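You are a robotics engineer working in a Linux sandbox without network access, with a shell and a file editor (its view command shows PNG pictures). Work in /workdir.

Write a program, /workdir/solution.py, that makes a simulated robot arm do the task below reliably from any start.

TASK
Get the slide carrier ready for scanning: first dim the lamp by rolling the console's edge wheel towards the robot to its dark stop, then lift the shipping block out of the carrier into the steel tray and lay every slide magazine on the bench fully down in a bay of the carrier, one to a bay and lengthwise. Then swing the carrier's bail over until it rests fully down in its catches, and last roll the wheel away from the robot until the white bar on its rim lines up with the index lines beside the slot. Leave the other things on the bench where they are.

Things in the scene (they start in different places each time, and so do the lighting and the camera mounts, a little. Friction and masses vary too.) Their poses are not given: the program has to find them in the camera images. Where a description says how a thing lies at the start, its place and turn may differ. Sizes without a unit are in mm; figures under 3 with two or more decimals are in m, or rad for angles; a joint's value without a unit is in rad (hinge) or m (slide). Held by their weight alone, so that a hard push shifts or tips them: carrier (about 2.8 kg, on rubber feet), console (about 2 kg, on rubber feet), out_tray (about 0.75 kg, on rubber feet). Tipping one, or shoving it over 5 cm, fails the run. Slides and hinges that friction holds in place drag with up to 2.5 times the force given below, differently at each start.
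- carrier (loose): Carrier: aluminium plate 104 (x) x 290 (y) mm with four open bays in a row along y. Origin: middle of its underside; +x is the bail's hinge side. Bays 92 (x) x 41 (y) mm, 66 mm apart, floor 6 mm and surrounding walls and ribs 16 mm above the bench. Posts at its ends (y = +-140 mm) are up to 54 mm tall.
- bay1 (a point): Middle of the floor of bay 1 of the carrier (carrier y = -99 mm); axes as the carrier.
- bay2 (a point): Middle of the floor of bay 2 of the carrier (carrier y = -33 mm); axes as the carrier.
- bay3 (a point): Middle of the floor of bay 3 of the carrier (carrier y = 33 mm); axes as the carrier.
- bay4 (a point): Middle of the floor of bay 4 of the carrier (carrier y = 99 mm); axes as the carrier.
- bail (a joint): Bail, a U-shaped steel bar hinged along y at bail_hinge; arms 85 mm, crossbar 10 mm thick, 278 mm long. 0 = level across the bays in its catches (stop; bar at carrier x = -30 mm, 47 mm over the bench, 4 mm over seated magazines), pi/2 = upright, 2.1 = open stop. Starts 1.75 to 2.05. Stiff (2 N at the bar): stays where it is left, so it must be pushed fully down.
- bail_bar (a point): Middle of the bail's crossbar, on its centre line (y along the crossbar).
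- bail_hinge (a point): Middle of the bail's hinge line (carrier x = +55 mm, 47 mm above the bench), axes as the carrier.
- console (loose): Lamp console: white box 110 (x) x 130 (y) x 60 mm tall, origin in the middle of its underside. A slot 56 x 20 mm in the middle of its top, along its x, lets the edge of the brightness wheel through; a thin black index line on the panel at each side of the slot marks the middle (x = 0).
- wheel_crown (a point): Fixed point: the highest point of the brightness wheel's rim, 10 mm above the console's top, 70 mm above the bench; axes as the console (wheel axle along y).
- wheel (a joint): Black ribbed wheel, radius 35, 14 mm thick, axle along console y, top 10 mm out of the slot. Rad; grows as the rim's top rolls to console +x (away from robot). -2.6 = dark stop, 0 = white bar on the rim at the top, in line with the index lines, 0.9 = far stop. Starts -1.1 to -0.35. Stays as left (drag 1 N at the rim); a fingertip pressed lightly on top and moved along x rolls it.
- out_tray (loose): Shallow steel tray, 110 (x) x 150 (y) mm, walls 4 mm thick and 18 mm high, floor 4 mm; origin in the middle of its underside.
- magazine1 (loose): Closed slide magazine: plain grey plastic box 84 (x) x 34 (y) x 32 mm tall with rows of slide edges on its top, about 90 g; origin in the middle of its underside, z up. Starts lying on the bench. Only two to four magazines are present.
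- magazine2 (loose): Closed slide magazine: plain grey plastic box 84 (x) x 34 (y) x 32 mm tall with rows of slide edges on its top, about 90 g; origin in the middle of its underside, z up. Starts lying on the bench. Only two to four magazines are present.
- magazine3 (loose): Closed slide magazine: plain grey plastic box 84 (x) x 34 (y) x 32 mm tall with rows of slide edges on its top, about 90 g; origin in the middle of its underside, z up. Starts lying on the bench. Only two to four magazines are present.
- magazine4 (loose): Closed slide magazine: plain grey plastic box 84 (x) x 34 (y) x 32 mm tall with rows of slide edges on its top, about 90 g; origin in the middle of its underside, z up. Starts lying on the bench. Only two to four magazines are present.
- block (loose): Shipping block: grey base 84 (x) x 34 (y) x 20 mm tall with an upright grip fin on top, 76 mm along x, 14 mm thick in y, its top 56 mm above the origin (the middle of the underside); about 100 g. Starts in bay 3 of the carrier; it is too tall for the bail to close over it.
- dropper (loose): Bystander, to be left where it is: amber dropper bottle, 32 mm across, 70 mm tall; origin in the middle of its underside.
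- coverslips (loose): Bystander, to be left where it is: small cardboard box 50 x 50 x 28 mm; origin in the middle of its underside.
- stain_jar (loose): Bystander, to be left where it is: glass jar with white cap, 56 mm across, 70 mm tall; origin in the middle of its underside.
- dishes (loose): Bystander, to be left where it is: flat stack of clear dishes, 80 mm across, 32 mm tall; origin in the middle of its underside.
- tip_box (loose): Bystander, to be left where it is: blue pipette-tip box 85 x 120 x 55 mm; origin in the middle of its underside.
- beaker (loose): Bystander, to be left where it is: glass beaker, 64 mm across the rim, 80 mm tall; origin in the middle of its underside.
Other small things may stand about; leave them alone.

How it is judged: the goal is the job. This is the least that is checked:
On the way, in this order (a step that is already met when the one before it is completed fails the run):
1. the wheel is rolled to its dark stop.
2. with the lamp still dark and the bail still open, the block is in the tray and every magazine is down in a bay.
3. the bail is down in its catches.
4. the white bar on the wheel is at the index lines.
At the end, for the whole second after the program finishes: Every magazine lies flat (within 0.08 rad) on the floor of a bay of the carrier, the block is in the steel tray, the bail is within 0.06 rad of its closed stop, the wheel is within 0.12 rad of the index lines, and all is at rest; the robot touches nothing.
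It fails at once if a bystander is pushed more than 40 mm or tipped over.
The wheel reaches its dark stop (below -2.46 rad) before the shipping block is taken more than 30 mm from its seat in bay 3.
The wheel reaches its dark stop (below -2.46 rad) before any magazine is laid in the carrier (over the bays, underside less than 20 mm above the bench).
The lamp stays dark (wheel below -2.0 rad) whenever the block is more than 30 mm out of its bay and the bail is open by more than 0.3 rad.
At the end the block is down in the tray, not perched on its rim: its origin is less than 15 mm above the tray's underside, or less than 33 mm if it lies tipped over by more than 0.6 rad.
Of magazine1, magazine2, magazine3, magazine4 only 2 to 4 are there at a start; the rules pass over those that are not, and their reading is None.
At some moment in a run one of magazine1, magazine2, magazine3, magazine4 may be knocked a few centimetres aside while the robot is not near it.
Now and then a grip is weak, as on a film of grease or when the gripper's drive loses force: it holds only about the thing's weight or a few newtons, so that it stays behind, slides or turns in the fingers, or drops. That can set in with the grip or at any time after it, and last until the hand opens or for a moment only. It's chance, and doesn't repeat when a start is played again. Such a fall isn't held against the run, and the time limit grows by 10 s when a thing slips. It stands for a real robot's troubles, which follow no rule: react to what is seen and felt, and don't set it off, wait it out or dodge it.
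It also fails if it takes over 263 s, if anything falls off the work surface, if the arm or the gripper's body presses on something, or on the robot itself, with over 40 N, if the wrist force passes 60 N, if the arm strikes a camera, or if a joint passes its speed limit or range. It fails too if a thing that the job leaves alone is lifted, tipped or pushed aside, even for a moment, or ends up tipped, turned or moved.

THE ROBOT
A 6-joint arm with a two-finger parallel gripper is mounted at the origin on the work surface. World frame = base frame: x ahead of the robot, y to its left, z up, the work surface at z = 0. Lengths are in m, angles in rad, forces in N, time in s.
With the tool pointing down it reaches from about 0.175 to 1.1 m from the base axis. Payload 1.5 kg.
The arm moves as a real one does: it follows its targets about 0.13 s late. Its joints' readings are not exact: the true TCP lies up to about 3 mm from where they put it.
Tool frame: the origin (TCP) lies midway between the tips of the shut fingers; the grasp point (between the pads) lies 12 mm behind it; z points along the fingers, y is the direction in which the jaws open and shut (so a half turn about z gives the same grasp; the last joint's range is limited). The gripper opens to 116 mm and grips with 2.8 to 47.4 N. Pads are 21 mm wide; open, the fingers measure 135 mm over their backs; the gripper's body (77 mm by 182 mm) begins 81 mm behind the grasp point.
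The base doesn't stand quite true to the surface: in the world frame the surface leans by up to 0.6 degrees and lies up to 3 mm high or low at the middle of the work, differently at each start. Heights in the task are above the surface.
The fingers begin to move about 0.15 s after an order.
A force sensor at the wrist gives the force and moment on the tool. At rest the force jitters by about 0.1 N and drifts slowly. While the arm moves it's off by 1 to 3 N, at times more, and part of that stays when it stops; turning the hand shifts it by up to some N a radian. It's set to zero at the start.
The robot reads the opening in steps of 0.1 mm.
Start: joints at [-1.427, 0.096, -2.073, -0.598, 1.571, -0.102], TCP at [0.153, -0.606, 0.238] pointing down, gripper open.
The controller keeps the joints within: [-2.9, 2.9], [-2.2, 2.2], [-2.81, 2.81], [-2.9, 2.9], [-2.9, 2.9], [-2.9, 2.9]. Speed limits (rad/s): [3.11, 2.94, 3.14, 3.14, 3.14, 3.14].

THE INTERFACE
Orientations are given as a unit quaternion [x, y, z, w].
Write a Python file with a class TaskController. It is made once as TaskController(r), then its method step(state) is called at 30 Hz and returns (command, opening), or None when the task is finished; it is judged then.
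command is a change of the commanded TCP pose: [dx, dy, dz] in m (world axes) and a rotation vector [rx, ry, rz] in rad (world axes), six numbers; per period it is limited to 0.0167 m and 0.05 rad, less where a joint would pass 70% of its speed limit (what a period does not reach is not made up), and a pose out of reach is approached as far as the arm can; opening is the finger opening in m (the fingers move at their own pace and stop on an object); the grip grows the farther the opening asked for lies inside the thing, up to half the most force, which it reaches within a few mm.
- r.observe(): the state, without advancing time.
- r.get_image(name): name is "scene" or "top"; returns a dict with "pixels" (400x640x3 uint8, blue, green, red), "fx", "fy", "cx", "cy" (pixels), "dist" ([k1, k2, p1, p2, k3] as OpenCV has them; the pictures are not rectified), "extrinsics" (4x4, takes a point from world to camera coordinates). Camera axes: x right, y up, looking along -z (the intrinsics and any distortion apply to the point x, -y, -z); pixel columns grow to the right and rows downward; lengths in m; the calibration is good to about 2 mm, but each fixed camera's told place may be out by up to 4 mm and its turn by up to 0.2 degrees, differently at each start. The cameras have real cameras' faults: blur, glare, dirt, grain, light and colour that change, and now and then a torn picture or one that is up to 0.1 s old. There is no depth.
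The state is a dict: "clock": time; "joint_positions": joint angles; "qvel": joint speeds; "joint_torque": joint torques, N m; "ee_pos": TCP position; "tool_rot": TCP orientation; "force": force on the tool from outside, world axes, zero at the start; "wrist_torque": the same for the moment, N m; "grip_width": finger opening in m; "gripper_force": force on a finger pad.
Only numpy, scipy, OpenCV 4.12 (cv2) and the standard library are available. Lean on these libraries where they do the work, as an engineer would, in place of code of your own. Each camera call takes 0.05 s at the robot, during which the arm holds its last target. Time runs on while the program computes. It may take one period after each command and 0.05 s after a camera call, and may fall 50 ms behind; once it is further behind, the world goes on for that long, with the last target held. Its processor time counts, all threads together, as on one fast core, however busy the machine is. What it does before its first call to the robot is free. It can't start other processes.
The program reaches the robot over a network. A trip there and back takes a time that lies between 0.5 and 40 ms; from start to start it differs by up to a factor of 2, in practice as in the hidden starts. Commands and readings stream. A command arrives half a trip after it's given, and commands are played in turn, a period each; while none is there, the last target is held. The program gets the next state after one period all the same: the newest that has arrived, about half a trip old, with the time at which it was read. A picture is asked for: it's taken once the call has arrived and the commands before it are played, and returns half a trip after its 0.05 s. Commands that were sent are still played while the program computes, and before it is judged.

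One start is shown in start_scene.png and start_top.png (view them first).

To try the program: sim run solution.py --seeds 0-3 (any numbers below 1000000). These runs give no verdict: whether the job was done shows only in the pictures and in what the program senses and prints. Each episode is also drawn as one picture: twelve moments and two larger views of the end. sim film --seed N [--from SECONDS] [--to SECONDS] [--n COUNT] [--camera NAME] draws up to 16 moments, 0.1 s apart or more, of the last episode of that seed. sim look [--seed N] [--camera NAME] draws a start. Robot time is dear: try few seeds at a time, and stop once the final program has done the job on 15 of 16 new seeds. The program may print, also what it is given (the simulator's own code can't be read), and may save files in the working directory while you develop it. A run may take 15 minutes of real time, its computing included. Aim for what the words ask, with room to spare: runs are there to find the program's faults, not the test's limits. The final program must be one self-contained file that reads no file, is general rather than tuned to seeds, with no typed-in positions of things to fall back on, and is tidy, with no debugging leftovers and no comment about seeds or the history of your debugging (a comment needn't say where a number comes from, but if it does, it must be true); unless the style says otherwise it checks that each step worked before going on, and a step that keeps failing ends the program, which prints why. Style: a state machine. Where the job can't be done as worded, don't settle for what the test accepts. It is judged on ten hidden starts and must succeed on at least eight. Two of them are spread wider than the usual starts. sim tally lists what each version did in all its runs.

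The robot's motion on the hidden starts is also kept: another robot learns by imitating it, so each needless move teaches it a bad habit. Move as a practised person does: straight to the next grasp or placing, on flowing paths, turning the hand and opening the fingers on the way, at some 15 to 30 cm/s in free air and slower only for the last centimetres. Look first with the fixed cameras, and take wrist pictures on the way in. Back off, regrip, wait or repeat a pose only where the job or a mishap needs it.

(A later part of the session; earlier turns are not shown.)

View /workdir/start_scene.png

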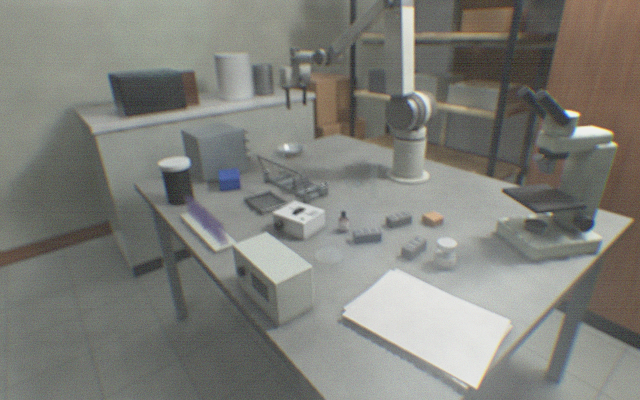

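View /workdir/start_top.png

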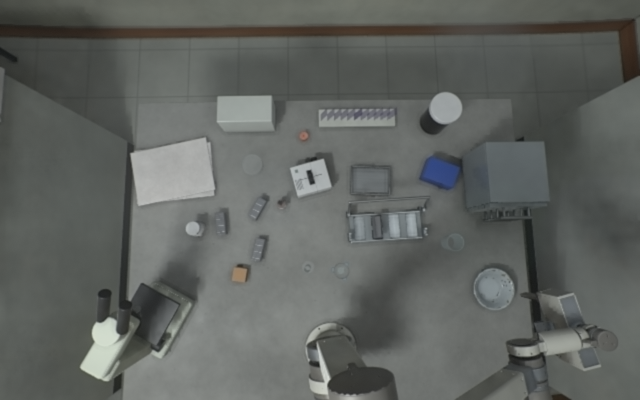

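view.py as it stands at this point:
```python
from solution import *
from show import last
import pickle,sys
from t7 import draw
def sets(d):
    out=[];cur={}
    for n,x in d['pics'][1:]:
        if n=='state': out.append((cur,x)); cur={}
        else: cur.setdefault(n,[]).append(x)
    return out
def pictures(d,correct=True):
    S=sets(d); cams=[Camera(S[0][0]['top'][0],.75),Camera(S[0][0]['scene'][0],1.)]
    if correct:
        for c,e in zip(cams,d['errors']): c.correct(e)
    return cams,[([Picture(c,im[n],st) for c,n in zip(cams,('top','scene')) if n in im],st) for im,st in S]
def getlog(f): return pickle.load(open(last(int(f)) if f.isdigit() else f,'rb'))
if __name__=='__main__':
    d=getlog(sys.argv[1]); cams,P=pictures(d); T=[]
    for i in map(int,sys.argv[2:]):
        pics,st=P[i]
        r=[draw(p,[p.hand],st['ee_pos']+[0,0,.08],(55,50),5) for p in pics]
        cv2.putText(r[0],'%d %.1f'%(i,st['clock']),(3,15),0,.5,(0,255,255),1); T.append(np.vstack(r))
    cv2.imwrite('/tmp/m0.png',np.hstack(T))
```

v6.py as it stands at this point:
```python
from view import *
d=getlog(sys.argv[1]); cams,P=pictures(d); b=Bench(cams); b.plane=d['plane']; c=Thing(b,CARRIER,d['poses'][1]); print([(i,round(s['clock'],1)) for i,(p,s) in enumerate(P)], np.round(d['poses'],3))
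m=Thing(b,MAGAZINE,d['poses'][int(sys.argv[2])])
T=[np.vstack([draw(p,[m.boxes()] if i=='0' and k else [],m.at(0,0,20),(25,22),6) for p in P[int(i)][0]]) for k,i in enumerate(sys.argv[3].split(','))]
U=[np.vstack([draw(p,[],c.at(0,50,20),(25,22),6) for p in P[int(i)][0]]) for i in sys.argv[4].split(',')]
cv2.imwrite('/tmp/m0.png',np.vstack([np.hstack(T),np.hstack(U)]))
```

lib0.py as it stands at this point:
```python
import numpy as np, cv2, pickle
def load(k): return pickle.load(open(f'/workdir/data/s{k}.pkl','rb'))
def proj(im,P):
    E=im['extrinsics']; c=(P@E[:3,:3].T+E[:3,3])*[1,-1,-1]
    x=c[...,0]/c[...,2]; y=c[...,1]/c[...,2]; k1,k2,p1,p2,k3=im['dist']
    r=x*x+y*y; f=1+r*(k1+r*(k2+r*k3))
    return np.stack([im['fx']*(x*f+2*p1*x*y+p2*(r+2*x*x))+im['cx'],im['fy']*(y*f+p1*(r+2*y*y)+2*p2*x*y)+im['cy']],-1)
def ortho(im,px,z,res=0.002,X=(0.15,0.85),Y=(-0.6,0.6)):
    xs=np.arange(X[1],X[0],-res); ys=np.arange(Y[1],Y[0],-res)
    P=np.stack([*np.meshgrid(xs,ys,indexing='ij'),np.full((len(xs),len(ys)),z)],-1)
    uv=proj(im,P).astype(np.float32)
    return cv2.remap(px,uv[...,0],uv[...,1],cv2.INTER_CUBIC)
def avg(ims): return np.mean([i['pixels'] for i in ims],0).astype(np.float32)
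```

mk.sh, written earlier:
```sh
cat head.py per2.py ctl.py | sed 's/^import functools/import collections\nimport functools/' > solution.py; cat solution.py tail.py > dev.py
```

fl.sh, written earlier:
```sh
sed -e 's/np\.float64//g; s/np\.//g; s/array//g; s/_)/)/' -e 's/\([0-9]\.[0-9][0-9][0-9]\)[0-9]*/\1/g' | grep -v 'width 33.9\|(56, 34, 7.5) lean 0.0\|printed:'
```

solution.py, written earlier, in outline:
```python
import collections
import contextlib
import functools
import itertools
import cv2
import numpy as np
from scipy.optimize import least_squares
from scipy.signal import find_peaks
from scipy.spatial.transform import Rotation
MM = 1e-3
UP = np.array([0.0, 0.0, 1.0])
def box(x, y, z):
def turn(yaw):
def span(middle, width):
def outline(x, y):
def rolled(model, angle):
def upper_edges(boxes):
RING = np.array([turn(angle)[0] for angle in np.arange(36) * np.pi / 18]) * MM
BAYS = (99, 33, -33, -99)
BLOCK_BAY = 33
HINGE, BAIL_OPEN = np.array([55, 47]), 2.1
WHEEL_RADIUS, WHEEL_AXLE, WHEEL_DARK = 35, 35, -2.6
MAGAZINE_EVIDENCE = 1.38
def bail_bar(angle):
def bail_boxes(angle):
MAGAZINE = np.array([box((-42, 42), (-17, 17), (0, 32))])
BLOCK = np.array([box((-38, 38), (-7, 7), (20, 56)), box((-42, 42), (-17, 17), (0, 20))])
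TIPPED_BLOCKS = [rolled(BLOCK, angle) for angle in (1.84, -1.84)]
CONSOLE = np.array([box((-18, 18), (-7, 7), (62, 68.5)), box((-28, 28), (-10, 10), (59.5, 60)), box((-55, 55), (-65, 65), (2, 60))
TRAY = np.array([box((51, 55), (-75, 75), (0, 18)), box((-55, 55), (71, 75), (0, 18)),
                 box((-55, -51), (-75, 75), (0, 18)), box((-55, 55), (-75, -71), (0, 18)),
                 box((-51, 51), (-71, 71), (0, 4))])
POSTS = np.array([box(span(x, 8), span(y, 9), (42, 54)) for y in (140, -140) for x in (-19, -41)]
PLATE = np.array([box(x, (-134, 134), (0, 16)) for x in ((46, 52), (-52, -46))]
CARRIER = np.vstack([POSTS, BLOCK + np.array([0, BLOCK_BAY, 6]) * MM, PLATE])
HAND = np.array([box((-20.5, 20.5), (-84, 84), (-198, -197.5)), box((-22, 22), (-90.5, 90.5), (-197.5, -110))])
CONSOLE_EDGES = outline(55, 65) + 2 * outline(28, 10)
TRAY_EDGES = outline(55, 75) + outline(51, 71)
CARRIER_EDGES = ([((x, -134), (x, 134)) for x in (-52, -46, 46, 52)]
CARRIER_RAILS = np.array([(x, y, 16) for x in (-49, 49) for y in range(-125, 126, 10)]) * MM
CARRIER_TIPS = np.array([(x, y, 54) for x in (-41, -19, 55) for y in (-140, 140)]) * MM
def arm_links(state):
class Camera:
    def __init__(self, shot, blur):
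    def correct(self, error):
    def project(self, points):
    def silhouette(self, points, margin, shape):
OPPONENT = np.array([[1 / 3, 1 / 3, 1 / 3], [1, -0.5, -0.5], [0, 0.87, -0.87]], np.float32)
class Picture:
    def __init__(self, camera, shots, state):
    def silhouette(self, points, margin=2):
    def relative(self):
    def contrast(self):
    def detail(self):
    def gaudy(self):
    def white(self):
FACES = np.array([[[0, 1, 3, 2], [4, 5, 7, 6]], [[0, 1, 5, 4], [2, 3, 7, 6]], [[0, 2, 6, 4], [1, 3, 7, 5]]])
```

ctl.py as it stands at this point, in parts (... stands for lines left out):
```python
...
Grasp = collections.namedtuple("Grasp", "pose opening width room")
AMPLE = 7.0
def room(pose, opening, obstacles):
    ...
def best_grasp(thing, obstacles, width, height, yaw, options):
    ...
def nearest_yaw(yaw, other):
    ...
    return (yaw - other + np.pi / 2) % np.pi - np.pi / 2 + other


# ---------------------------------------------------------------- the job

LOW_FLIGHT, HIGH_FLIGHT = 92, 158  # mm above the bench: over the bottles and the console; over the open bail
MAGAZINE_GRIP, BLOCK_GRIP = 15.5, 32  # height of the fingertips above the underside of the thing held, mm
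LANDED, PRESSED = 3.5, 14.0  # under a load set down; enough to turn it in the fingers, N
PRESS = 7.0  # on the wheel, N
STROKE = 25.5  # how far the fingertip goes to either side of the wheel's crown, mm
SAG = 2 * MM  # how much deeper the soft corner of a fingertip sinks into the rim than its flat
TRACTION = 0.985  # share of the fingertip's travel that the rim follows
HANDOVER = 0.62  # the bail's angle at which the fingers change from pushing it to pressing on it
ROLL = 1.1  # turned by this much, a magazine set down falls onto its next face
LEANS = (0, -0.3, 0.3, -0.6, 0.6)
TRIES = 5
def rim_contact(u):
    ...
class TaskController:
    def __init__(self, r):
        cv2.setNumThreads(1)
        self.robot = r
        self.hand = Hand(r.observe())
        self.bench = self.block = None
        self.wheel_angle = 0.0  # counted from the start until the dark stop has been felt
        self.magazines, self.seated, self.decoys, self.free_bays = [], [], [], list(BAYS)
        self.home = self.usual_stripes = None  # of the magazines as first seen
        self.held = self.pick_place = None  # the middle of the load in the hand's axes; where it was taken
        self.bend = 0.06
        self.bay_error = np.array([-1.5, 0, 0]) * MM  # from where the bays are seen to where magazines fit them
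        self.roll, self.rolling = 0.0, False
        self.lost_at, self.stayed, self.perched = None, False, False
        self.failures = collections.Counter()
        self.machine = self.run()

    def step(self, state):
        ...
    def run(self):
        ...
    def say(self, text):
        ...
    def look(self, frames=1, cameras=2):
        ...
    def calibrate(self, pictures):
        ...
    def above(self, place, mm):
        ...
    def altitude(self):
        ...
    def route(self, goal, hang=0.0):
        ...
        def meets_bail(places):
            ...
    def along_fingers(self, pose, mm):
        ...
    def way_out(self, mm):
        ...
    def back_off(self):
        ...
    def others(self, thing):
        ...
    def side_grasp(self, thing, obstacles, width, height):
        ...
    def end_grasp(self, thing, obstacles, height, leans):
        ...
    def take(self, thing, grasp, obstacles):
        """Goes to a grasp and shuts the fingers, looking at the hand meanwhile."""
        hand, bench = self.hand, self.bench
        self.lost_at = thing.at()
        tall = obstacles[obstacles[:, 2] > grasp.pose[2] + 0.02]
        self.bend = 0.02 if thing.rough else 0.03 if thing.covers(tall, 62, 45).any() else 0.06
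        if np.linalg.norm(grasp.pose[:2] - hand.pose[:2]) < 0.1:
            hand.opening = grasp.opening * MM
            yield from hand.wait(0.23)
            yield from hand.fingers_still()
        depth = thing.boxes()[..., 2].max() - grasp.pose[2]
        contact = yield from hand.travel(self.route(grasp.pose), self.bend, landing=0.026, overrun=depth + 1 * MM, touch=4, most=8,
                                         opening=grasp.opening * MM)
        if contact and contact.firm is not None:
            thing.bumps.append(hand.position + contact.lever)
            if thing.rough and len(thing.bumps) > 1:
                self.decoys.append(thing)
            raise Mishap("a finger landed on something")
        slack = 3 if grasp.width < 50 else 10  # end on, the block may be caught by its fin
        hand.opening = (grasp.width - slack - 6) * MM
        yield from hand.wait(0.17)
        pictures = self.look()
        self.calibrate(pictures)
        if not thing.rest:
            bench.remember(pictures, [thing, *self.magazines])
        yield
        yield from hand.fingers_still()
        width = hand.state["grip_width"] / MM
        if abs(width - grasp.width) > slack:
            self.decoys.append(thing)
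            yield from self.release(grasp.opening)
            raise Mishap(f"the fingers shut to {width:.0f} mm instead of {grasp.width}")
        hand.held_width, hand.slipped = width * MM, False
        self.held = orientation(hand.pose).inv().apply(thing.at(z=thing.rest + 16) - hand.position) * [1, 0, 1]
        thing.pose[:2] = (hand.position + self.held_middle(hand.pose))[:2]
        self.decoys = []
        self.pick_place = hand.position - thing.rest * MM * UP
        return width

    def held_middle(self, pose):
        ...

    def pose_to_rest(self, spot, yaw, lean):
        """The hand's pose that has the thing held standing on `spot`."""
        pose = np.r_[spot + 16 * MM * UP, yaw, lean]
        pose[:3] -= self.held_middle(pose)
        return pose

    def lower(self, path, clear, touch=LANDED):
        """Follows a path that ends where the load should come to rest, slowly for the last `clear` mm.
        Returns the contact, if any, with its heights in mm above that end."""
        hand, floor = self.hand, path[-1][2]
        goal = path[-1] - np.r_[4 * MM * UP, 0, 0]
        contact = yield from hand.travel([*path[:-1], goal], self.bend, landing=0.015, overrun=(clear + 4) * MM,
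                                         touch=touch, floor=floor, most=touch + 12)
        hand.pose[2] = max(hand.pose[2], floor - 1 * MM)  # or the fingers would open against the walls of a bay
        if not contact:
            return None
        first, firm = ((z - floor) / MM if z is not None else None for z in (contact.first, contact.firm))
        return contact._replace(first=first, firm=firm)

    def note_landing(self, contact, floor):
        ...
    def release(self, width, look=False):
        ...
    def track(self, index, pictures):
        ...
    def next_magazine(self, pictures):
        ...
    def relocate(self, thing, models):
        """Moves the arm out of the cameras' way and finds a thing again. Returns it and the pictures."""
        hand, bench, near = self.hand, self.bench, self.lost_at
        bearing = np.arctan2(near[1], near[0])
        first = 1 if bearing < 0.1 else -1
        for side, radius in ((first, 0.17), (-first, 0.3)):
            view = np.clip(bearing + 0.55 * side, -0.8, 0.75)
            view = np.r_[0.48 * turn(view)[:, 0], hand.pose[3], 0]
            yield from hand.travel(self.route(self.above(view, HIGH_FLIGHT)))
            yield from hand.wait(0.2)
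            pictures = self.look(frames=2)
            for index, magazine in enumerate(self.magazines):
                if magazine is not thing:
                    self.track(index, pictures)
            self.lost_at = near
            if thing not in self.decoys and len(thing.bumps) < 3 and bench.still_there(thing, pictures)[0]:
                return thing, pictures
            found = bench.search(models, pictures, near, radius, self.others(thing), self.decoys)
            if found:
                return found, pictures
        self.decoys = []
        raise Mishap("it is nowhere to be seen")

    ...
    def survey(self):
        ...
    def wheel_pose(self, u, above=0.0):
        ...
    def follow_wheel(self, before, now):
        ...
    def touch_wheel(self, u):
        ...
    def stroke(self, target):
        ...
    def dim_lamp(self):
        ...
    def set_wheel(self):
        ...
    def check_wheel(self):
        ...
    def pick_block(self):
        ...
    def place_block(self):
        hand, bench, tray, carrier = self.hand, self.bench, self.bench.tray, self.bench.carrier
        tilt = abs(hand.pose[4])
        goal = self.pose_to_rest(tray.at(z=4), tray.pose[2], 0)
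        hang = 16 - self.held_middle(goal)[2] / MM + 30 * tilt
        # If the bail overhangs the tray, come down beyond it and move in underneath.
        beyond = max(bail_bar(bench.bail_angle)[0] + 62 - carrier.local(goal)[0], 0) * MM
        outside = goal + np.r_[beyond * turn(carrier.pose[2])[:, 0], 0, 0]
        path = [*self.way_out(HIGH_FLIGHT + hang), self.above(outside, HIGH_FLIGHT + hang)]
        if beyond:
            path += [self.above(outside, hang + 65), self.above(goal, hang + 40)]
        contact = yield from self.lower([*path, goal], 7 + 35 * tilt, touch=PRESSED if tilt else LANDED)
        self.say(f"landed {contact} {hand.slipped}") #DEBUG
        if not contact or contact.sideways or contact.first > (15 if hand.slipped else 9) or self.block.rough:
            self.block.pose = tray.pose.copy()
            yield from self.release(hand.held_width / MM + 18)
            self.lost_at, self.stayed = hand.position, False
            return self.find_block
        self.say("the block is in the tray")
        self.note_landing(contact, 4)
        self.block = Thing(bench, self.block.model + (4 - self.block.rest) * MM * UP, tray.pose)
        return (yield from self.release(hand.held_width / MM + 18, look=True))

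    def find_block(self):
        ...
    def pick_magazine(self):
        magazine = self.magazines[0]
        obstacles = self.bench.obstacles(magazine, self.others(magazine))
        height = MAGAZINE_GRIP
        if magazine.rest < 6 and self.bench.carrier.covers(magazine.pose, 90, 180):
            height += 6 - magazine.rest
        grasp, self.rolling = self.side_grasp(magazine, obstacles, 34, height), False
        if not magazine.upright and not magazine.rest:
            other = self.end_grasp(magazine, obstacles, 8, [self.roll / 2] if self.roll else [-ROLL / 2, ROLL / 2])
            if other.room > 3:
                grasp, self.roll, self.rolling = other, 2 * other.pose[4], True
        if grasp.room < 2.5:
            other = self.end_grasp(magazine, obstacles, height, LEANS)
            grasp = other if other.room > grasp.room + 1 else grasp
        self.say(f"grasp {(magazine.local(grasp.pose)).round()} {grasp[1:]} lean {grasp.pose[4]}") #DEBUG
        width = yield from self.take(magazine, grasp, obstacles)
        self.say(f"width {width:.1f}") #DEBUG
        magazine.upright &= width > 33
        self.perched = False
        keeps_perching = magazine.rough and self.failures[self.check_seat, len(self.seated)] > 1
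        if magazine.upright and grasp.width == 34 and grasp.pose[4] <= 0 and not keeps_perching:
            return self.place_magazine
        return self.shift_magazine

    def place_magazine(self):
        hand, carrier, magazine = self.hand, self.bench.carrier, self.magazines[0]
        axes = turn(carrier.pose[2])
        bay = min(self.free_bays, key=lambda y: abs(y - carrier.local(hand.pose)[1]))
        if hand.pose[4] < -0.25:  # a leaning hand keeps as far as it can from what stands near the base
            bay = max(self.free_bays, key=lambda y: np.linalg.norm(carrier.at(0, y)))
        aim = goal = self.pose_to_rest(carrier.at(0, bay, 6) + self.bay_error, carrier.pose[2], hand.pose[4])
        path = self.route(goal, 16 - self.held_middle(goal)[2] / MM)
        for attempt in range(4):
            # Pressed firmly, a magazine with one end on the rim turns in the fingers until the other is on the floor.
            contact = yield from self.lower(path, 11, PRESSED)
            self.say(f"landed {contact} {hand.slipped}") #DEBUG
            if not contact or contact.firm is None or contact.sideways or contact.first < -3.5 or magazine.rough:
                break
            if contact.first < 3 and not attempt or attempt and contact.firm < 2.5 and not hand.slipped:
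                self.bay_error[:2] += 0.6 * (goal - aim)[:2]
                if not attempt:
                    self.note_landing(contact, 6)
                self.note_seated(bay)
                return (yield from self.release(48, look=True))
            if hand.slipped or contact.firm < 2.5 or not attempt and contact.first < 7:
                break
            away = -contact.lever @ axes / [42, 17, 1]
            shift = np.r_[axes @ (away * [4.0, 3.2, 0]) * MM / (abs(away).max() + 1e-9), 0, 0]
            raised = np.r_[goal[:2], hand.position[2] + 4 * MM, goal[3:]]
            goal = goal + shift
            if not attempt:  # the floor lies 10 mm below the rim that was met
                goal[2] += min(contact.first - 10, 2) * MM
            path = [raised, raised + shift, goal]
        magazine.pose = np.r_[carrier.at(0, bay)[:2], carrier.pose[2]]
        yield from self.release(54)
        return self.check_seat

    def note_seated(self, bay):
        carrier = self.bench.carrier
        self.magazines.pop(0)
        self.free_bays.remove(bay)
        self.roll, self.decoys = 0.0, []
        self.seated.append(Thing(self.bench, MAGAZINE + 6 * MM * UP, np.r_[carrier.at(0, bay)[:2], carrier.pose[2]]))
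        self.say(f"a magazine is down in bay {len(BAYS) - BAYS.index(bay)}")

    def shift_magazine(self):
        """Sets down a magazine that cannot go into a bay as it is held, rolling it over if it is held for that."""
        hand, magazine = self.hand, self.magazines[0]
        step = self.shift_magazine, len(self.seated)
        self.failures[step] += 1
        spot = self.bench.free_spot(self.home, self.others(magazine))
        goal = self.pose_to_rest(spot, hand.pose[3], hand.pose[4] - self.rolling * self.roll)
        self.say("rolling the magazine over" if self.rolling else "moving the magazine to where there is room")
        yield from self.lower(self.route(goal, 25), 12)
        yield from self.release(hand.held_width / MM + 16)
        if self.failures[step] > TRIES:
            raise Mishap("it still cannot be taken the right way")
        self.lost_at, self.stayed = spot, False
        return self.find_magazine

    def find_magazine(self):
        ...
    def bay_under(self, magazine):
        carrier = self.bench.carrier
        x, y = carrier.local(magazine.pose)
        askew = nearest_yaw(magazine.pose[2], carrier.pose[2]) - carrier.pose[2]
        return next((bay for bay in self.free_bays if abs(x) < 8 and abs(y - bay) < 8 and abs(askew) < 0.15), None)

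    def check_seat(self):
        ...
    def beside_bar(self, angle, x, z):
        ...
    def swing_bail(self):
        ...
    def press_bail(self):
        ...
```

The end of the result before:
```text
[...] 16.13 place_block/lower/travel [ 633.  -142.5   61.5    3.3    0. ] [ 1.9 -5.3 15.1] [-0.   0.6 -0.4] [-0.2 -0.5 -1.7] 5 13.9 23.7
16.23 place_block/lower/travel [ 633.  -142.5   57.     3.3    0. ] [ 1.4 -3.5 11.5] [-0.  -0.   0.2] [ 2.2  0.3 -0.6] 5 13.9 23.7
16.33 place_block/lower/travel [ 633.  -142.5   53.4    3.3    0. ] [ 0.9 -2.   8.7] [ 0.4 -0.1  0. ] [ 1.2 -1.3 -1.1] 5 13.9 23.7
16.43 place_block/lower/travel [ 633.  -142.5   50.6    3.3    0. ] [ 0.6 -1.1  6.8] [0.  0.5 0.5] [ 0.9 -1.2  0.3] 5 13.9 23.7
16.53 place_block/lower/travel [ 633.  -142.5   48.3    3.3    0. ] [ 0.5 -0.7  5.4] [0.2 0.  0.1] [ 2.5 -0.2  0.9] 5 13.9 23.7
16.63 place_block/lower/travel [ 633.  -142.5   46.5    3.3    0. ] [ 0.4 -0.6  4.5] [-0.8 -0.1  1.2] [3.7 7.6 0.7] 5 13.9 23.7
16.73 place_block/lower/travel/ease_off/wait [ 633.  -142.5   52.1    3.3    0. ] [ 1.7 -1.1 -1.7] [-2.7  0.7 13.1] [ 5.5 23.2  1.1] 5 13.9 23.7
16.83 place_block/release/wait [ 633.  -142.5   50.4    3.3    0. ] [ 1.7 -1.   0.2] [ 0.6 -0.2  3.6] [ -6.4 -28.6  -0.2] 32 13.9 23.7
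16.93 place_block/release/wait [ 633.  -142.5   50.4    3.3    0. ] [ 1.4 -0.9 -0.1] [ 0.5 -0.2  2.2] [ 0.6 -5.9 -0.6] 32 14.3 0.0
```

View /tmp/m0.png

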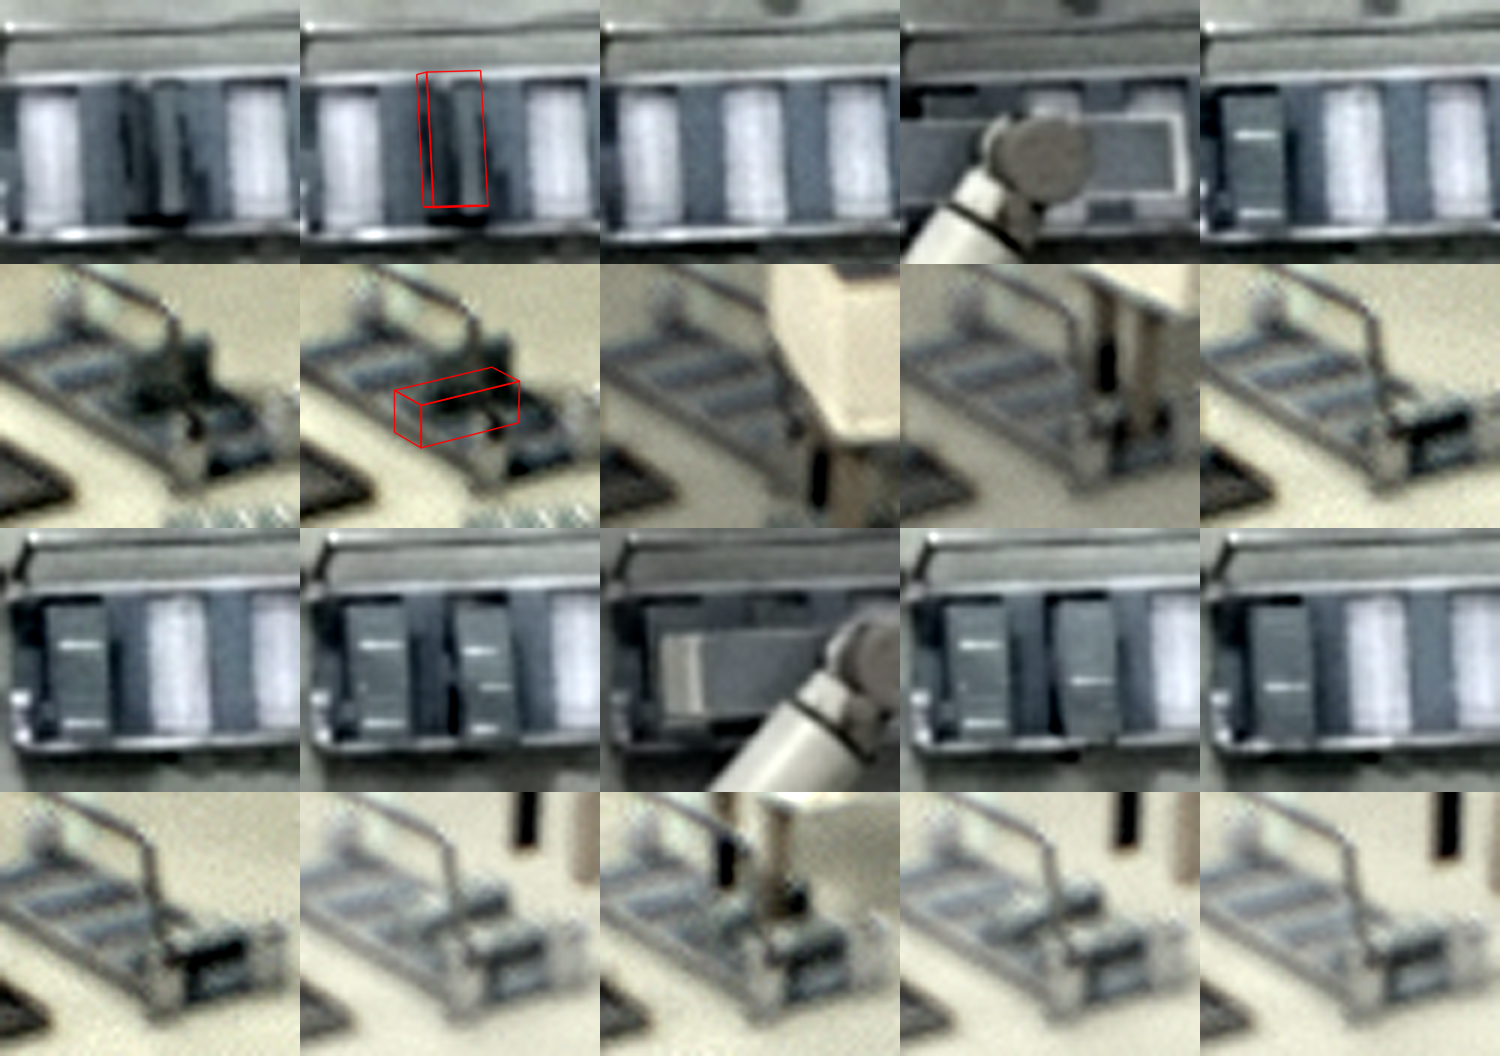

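```bash
cd /workdir && export OMP_NUM_THREADS=1 OPENBLAS_NUM_THREADS=1; cat > v6.py <<'E'
from view import *
d=getlog(sys.argv[1]); cams,P=pictures(d); b=Bench(cams); b.plane=d['plane']
m=Thing(b,MAGAZINE,eval(sys.argv[2]))
T=[np.vstack([draw(p,[m.boxes()] if k%2 else [],m.at(0,0,20),(25,22),6) for p in P[int(i)][0]]) for k,i in enumerate(sys.argv[3].split(','))]
cv2.imwrite('/tmp/m0.png',np.hstack(T))
E
python3 v6.py logs/r224066_27178.pkl "[.4163,.4598,.484]" 0,0,4,4,5
```

View /tmp/m0.png

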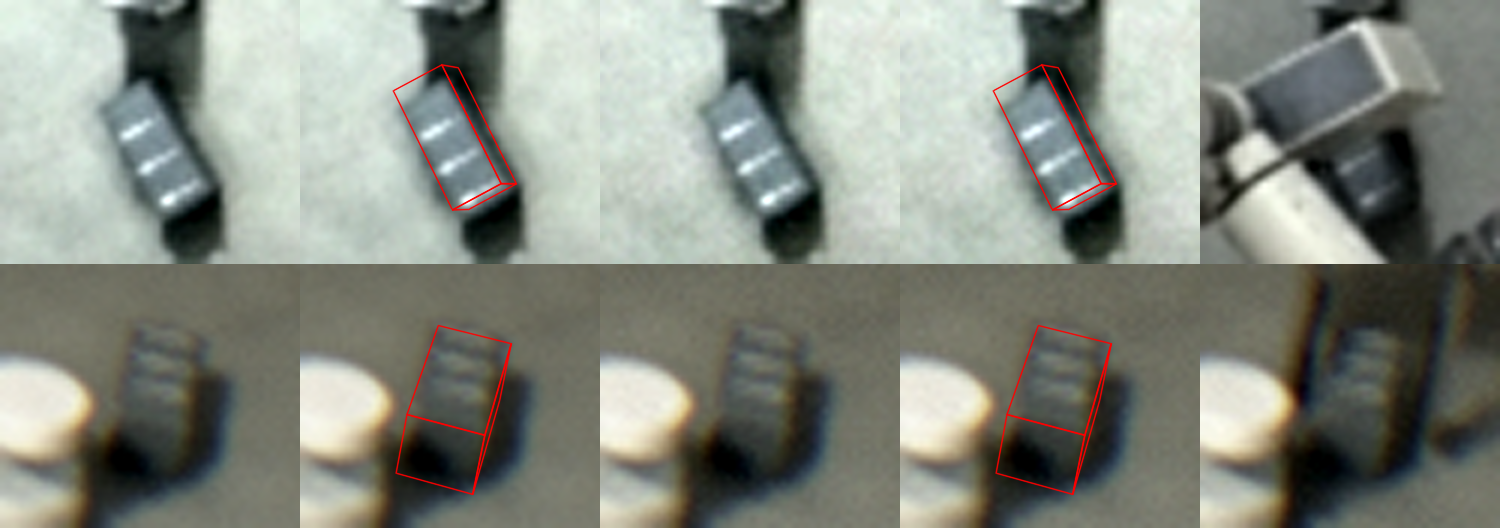

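```bash
cd /workdir && export OMP_NUM_THREADS=1 OPENBLAS_NUM_THREADS=1; cat t17.py | head -40; cat t7.py | head -30; nproc; ls logs | wc -l
```

```text
from solution import *
from lib0 import load
from multiprocessing import Pool
import time,io,contextlib
np.set_printoptions(precision=2,suppress=True,linewidth=220)
def one(k):
    d=load(k); n={'top':0,'scene':0}
    class R:
        def observe(s): return d['st']
        def get_image(s,c): n[c]+=1; return d[c][(n[c]-1)%2]
    c=TaskController(R()); g=c.survey()
    with contextlib.redirect_stdout(io.StringIO()):
        for _ in g: pass
    out=[]
    for t,w,h in [(c.block,14,38)]+[(m,34,15.5) for m in c.magazines]:
        t0=time.process_time(); o=c.bench.obstacles(t,c.others(t)); gr=c.side_grasp(t,o,w,h); dt=time.process_time()-t0
        loc=t.local(gr.pose)
        if gr.room<7 or gr.opening!=w+22 or abs(loc[0])>1 or gr.pose[4]: out.append((w,loc.round().tolist(),gr.opening,round(gr.pose[4],1),round(gr.room,1),round(dt,3)))
    return k,out,dt
if __name__=='__main__':
  with Pool(4) as p: Q=p.map(one,range(56))
  for q in Q:
    if q[1]: print(q[0],[tuple(map(str,x)) for x in q[1]])
  print(np.median([q[2] for q in Q]))
from per import *
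import pickle,time,sys
from lib0 import load
cv2.setNumThreads(1)
def draw(pic,boxes_list,c,half=(60,40),z=7):
    u=pic.camera.project(c).astype(int); u0=u-half
    o=pic.pixels[u0[1]:u0[1]+2*half[1],u0[0]:u0[0]+2*half[0]]; o=(o-np.percentile(o,.5))/(np.percentile(o,99)-np.percentile(o,.5))*240
    o=cv2.resize(o,None,fx=z,fy=z,interpolation=cv2.INTER_CUBIC).clip(0,255).astype(np.uint8)
    for boxes in boxes_list:
      for b in boxes:
        uv=((pic.camera.project(b)-u0+.5)*z-.5)
        high=(b[[4,2,1]]-b[0])@(pic.camera.place-b.mean(0))>0
        for a in range(3): cv2.polylines(o,[np.round(uv[FACES[a,int(high[a])]]*16).astype(np.int32)],True,(0,0,255),1,cv2.LINE_AA,4)
    return o
if __name__=='__main__':
  T=[]
  for k in (0,3,17):
    d=load(k)
    cams=[Camera(d['top'][0],.75),Camera(d['scene'][0],1.0)]
    pics=[Picture(c,d[n][:2],d['st']) for c,n in zip(cams,('top','scene'))]
    b=Bench(cams); b.find_fixtures(*pics)
    T.append(np.hstack([draw(p,[t.boxes() for t in b.landmarks],(b.carrier.at(z=20)+b.console.at())/2,(80,52),6) for p in pics]))
  cv2.imwrite('/tmp/m0.png',np.vstack(T))
1
40
```

```bash
cd /workdir && export OMP_NUM_THREADS=1 OPENBLAS_NUM_THREADS=1; cat > t23.py <<'E'
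from solution import *
from lib0 import load
from view import getlog,sets
from t7 import draw
import time,io,contextlib,glob,pickle
np.set_printoptions(precision=1,suppress=True,linewidth=220)
def src(k):
    if isinstance(k,int): return load(k)
    d=getlog(k); im,st=sets(d)[0]; return dict(im,st=st)
def survey(k):
    d=src(k); n={'top':0,'scene':0}
    class R:
        def observe(s): return d['st']
        def get_image(s,c): n[c]+=1; return d[c][(n[c]-1)%2]
    c=TaskController(R()); g=c.survey()
    with contextlib.redirect_stdout(io.StringIO()):
        for _ in g: pass
    return c
KEYS=list(range(56))+sorted(glob.glob('logs/r2236*')+glob.glob('logs/r2237*')+glob.glob('logs/r2239*')+glob.glob('logs/r2240*'))
if __name__=='__main__':
  T=[];A=[]
  for k in KEYS:
    c=survey(k); b=c.bench
    for m in c.magazines:
        pics=m.pictures; skips=b.clutter(pics); R=[]; th=[]
        for sec,use,mg in ((10,(0,1),4),(10,(0,),4),(0,(0,),4),(12,(0,),3)):
            t=Thing(b,MAGAZINE,m.pose)
            for _ in range(2):
                ms=[Match(pics[i],t.boxes(),skips[i],b.light,sectors=sec,margin=mg) for i in use]; b.fit(t,ms)
            R.append(m.local(t.pose)); th.append(t)
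        R=np.array(R); A.append(R)
        if abs(R[:,0]).max()>2.5:
            print(len(T),k,R.tolist().__repr__()[:0],R[:,0],R[:,1]); T.append(np.vstack([draw(pics[0],bx,m.at(z=20),(17,17),6) for bx in ([],[m.boxes()],[th[0].boxes()])]))
  A=np.array(A); print(len(A),A.mean(0),A.std(0))
  T+=[0*T[0]]*(-len(T)%8); cv2.imwrite('/tmp/m0.png',np.vstack([np.hstack(T[i:i+8]) for i in range(0,min(len(T),16),8)]))
E
python3 t23.py
```

```text
0 1  [1.8 3.3 0.2 4.3] [0.6 1.1 0.7 1.3]
1 4  [2.1 6.9 8.4 7.6] [ 0.8 -1.  -2.3 -2.8]
2 11  [ 0.3 -2.9 -3.3 -2.2] [ 0.4 -1.5 -1.7 -1.6]
3 20  [ 0.5  2.7 -5.6  3. ] [-1.5 -5.6 -4.9 -5.5]
4 20  [ 0.3 -2.6 -2.3 -2.1] [-0.  -1.2 -0.8 -1.3]
5 22  [-0.7 -0.4 11.2 -0. ] [ 1.3  3.8 -0.4  1.6]
6 28  [ 0.8  0.4 -0.2  2.8] [-0.4 -0.8 -0.9 -0.9]
7 37  [0.4 0.2 0.1 2.6] [ 2.7  3.9 -0.3  0.5]
8 43  [0.4 1.3 0.2 2.9] [ 0.5  4.8 -0.2  0.7]
9 50  [-0.9  0.2  0.3  3.3] [-0.3 -0.1 -0.   0. ]
10 52  [ 3.7  0.1 -2.   0.3] [ 0.6  0.3 -0.2  0.4]
11 logs/r223699_10559.pkl  [ 2.   3.2 -0.4  3.4] [-0.5 -1.1 -0.1 -1. ]
12 logs/r223910_19473.pkl  [-2.7  0.1 -0.2 -1.2] [-0.2 -0.1 -0.1 -0.2]
13 logs/r223917_19470.pkl  [1.2 5.3 0.6 5.5] [-0.4 -0.7 -0.2 -0.7]
14 logs/r223924_19472.pkl  [-0.4  3.1  0.7  4. ] [-0.3 -0.8 -0.7 -0.9]
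15 logs/r223924_19472.pkl  [-0.3  5.  -1.3  5.4] [-0.4 -0.1  0.6 -0.3]
16 logs/r224038_27176.pkl  [ 0.8  3.9 -0.5  3.9] [-0.2  0.3  0.2  0.3]
17 logs/r224066_27178.pkl  [-0.9 -2.7 -0.2 -6.1] [1.2 1.6 0.4 1.8]
206 [[ 0.1  0.1]
 [ 0.5  0.1]
 [ 0.1 -0.1]
 [ 0.8 -0.1]] [[0.7 0.7]
 [1.2 1.3]
 [1.2 0.6]
 [1.3 0.9]]
```

```bash
cd /workdir && python3 - <<'E'
s=open('ctl.py').read()
def rep(a,b,n=1):
    global s
    assert s.count(a)>=1,a
    s=s.replace(a,b) if n==0 else s.replace(a,b,n)
a=s.index("    def place_magazine(self):"); b=s.index("    def note_seated")
s=s[:a]+'''    def place_magazine(self):
        """Lowers a magazine into the nearest free bay, and feels its way in if it meets the rim."""
        hand, carrier, magazine = self.hand, self.bench.carrier, self.magazines[0]
        bay = min(self.free_bays, key=lambda y: abs(y - carrier.local(hand.pose)[1]))
        if hand.pose[4] < -0.25:  # a leaning hand keeps as far as it can from what stands near the base
            bay = max(self.free_bays, key=lambda y: np.linalg.norm(carrier.at(0, y)))

        def seat(shift):
            spot = carrier.at(*([0, bay, 6] + self.bay_error + shift))
            return self.pose_to_rest(spot, carrier.pose[2], hand.pose[4])

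        shift = np.zeros(3)
        path = self.route(seat(shift), 16 - self.held_middle(seat(shift))[2] / MM)
        for attempt in range(4):
            contact = yield from self.lower(path, 11)
            self.say(f"landed {contact} {hand.slipped}") #DEBUG
            if not contact or contact.firm is None or contact.sideways or contact.first < -3.5 or magazine.rough:
                break
            if (contact.firm < 2.5 and not hand.slipped) if attempt else contact.first < 3:
                self.bay_error[:2] += np.clip(0.6 * shift[:2], -2.5, 2.5) * (abs(shift[0]) < 5)
                if not attempt:
                    self.note_landing(contact, 6)
                self.note_seated(bay)
                return (yield from self.release(48, look=True))
            if hand.slipped or contact.firm < 2.5 or not attempt and contact.first < 7:
                break
            side = np.sign(contact.lever @ turn(carrier.pose[2]))
            if not attempt:  # the floor lies 10 mm below the rim
                shift[2] = min(contact.first - 10, 2)
            if contact.firm > 7:  # a long side lies on a rib
                shift[1] = -shift[1] or -3.2 * side[1]
            else:  # one end lies on a rail, and the magazine has turned in the fingers until the other met the floor
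                shift[0] += 6 * np.sign(shift[0]) or -4.5 * side[0]
            raised = hand.position[2] + 4 * MM
            path = [*(np.r_[pose[:2], raised, pose[3:]] for pose in (hand.pose, seat(shift))), seat(shift)]
        self.magazines[0] = self.in_bay(bay)
        yield from self.release(54)
        return self.check_seat

    def in_bay(self, bay):
        carrier = self.bench.carrier
        return Thing(self.bench, MAGAZINE + 6 * MM * UP, np.r_[carrier.at(0, bay)[:2], carrier.pose[2]])

'''+s[b:]
rep("""        carrier = self.bench.carrier
        self.magazines.pop(0)""","""        self.magazines.pop(0)""")
rep("self.seated.append(Thing(self.bench, MAGAZINE + 6 * MM * UP, np.r_[carrier.at(0, bay)[:2], carrier.pose[2]]))","self.seated.append(self.in_bay(bay))")
rep("self.bay_error = np.array([-1.5, 0, 0]) * MM  # from where the bays are seen to where magazines fit them","self.bay_error = np.array([-1.5, 0, 0])  # from where the bays are seen to where magazines fit them, mm")
rep("def lower(self, path, clear, touch=LANDED):","def lower(self, path, clear):")
rep("touch=touch, floor=floor, most=touch + 12)","touch=PRESSED, floor=floor, most=PRESSED + 12)")
rep("LANDED, PRESSED = 3.5, 14.0  # under a load set down; enough to turn it in the fingers, N","PRESSED = 14.0  # enough to turn a load in the fingers when one end of it lands first, N")
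rep("7 + 35 * tilt, touch=PRESSED if tilt else LANDED)","7 + 35 * tilt)")
rep("if not contact or contact.sideways or contact.first > (15 if hand.slipped else 9) or self.block.rough:",
"""down = contact and not contact.sideways and (contact.firm is None or contact.firm < (15 if hand.slipped else 5))
        if not down or self.block.rough:""")
rep("""        self.perched = False
        keeps_perching = magazine.rough and self.failures[self.check_seat, len(self.seated)] > 1
        if magazine.upright and grasp.width == 34 and grasp.pose[4] <= 0 and not keeps_perching:
""","""        if magazine.upright and grasp.width == 34 and grasp.pose[4] <= 0 and not self.perched:
""")
rep("""        self.lost_at, self.stayed = spot, False
""","""        self.lost_at, self.stayed, self.perched = spot, False, False
""")
rep("            if thing not in self.decoys and len(thing.bumps) < 3 and bench.still_there(thing, pictures)[0]:",
"""            trusted = thing.pictures and thing not in self.decoys and len(thing.bumps) < 3
            if trusted and bench.still_there(thing, pictures)[0]:""")
rep("""            self.block.pose = tray.pose.copy()
""","""            self.block.pictures = None
""")
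rep("""        thing.pose[:2] = (hand.position + self.held_middle(hand.pose))[:2]
""","""        thing.pose[:2] = (hand.position + self.held_middle(hand.pose))[:2]
""")
open('ctl.py','w').write(s)
E
sh mk.sh; cp dev.py f1.py; echo "FAULTS=[('place_magazine','off(9,0)'),('place_magazine','off(0,5)'),('place_magazine','off(-8,-5)'),('place_magazine','off(0,-5)')]" >> f1.py;  sim run f1.py --seeds 124-125 | sh fl.sh
```

```text
seed 124: ran (102.83 s, 2.34 s of it while the program computed)
  peaks (forces smoothed over 0.04 s; joint_speed as a share of its limit): {'wrist_N': 31.01, 'joint_speed': 0.35}
       0.2 s  found 2 magazines; the bail stands at 2.03 rad
      10.1 s  the wheel met its dark stop after 1.93 rad
      17.5 s  landed Contact(first=(-1.857), lever=([ 0.027, -0.024,  0.        ]), firm=(-1.857), sideways=False) False
      17.5 s  the block is in the tray
      22.6 s  FAULT off(9,0)
      26.6 s  landed Contact(first=(10.328), lever=([-0.042, -0.003,  0.        ]), firm=(4.915), sideways=False) False
      27.9 s  landed Contact(first=(3.999), lever=([ 0.046,  0.005, -0.        ]), firm=(1.665), sideways=False) False
      27.9 s  a magazine is down in bay 4
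      32.3 s  FAULT off(0,5)
      32.9 s  place_magazine: it slipped out of the fingers
      34.4 s  magazine found [-62. 524.] 0.0 0.41 of 0.40
      37.8 s  FAULT off(-8,-5)
      42.4 s  landed Contact(first=(7.875), lever=([-0.004, -0.008 ,  0.        ]), firm=(7.826), sideways=False) False
      43.6 s  landed Contact(first=(9.695), lever=([ 0.042,  0.007, -0.        ]), firm=(4.342), sideways=False) False
      44.6 s  landed Contact(first=(4.158), lever=([ 0.017,  0.001, -0.        ]), firm=(4.158), sideways=False) False
      45.7 s  landed Contact(first=(4.136), lever=([-0.012, -0.001,  0.        ]), firm=(3.811), sideways=False) False
      47.0 s  pinch 32.8
      47.5 s  check_seat: the magazine is perched on the rim of its bay
      49.4 s  magazine found [ 1. 34.] 11.0 0.22 of 0.40
      49.4 s  grasp [0. 0.] (56, 34, (10.610)) lean 0.0
      53.2 s  moving the magazine to where there is room
      59.5 s  magazine found [ -2. 398.] 0.0 0.37 of 0.40
      62.9 s  FAULT off(0,-5)
      66.6 s  landed Contact(first=(8.623), lever=([ 0.042, -0.015,  0.        ]), firm=(2.975), sideways=False) False
      67.1 s  landed Contact(first=(8.073), lever=([ 0.017, -0.076,  0.        ]), firm=(8.073), sideways=True) False
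      68.3 s  pinch 32.5
      68.8 s  check_seat: the magazine is perched on the rim of its bay
      70.8 s  magazine found [ 1. 34.] 11.0 0.23 of 0.40
      70.8 s  grasp [0. 0.] (56, 34, (10.690)) lean 0.0
      74.5 s  moving the magazine to where there is room
      80.7 s  magazine found [ -2. 397.] 0.0 0.36 of 0.40
      88.1 s  landed Contact(first=(-1.173), lever=([ 0.019, -0.010,  0.        ]), firm=(-1.173), sideways=False) False
      88.1 s  a magazine is down in bay 3
      93.7 s  bail +1.6
      93.7 s  the bail is down in its catches
     101.3 s  wheel reckoned at +0.041, seen at 0.031
     101.3 s  done
    logs/r224358_2983.pkl
seed 125: ran (54.98 s, 2.34 s of it while the program computed)
  peaks (forces smoothed over 0.04 s; joint_speed as a share of its limit): {'wrist_N': 13.55, 'joint_speed': 0.35}
       0.2 s  found 4 magazines; the bail stands at 2.03 rad
       9.4 s  the wheel met its dark stop after 1.71 rad
      16.7 s  landed Contact(first=(-0.746), lever=([ 0.021, -0.020,  0.        ]), firm=(-0.746), sideways=False) False
      16.7 s  the block is in the tray
      21.3 s  FAULT off(9,0)
      24.8 s  landed Contact(first=(5.451), lever=([ 0.011  , -0.002,  0.        ]), firm=(1.625), sideways=False) False
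      26.2 s  pinch 29.3
      26.7 s  check_seat: the magazine is perched on the rim of its bay
      28.8 s  magazine found [ 16. 127.] 6.0 0.07 of 0.23
      28.8 s  grasp [0. 0.] (72, 34, (5.398)) lean 0.0
      31.7 s  pick_magazine: a finger landed on something
      34.0 s  magazine found [ 16. 127.] 6.0 0.07 of 0.23
      34.0 s  grasp [0. 0.] (72, 34, (5.196)) lean 0.0
      36.7 s  pick_magazine: a finger landed on something
      39.0 s  magazine found [ 12. 116.] 16.0 0.05 of 0.23
      39.0 s  grasp [13. -0.] (72, 34, (9.768)) lean 0.0
      42.4 s  pick_magazine: a finger landed on something
      44.7 s  magazine found [ 12. 116.] 16.0 0.05 of 0.23
      44.7 s  grasp [0. 0.] (42, 34, (3.483)) lean 0.0
      47.8 s  pick_magazine: a finger landed on something
      50.0 s  magazine found [ 21. 139.] 11.0 0.04 of 0.23
      50.0 s  grasp [0. 0.] (72, 34, (10.270)) lean -0.1
      53.3 s  pick_magazine: a finger landed on something
      53.7 s  giving up: pick_magazine failed 5 times
    logs/r224305_2984.pkl
seed 124 drawn, picture: /workdir/pics/film_94_124.png
seed 125 drawn, picture: /workdir/pics/film_94_125.png
2 run
```

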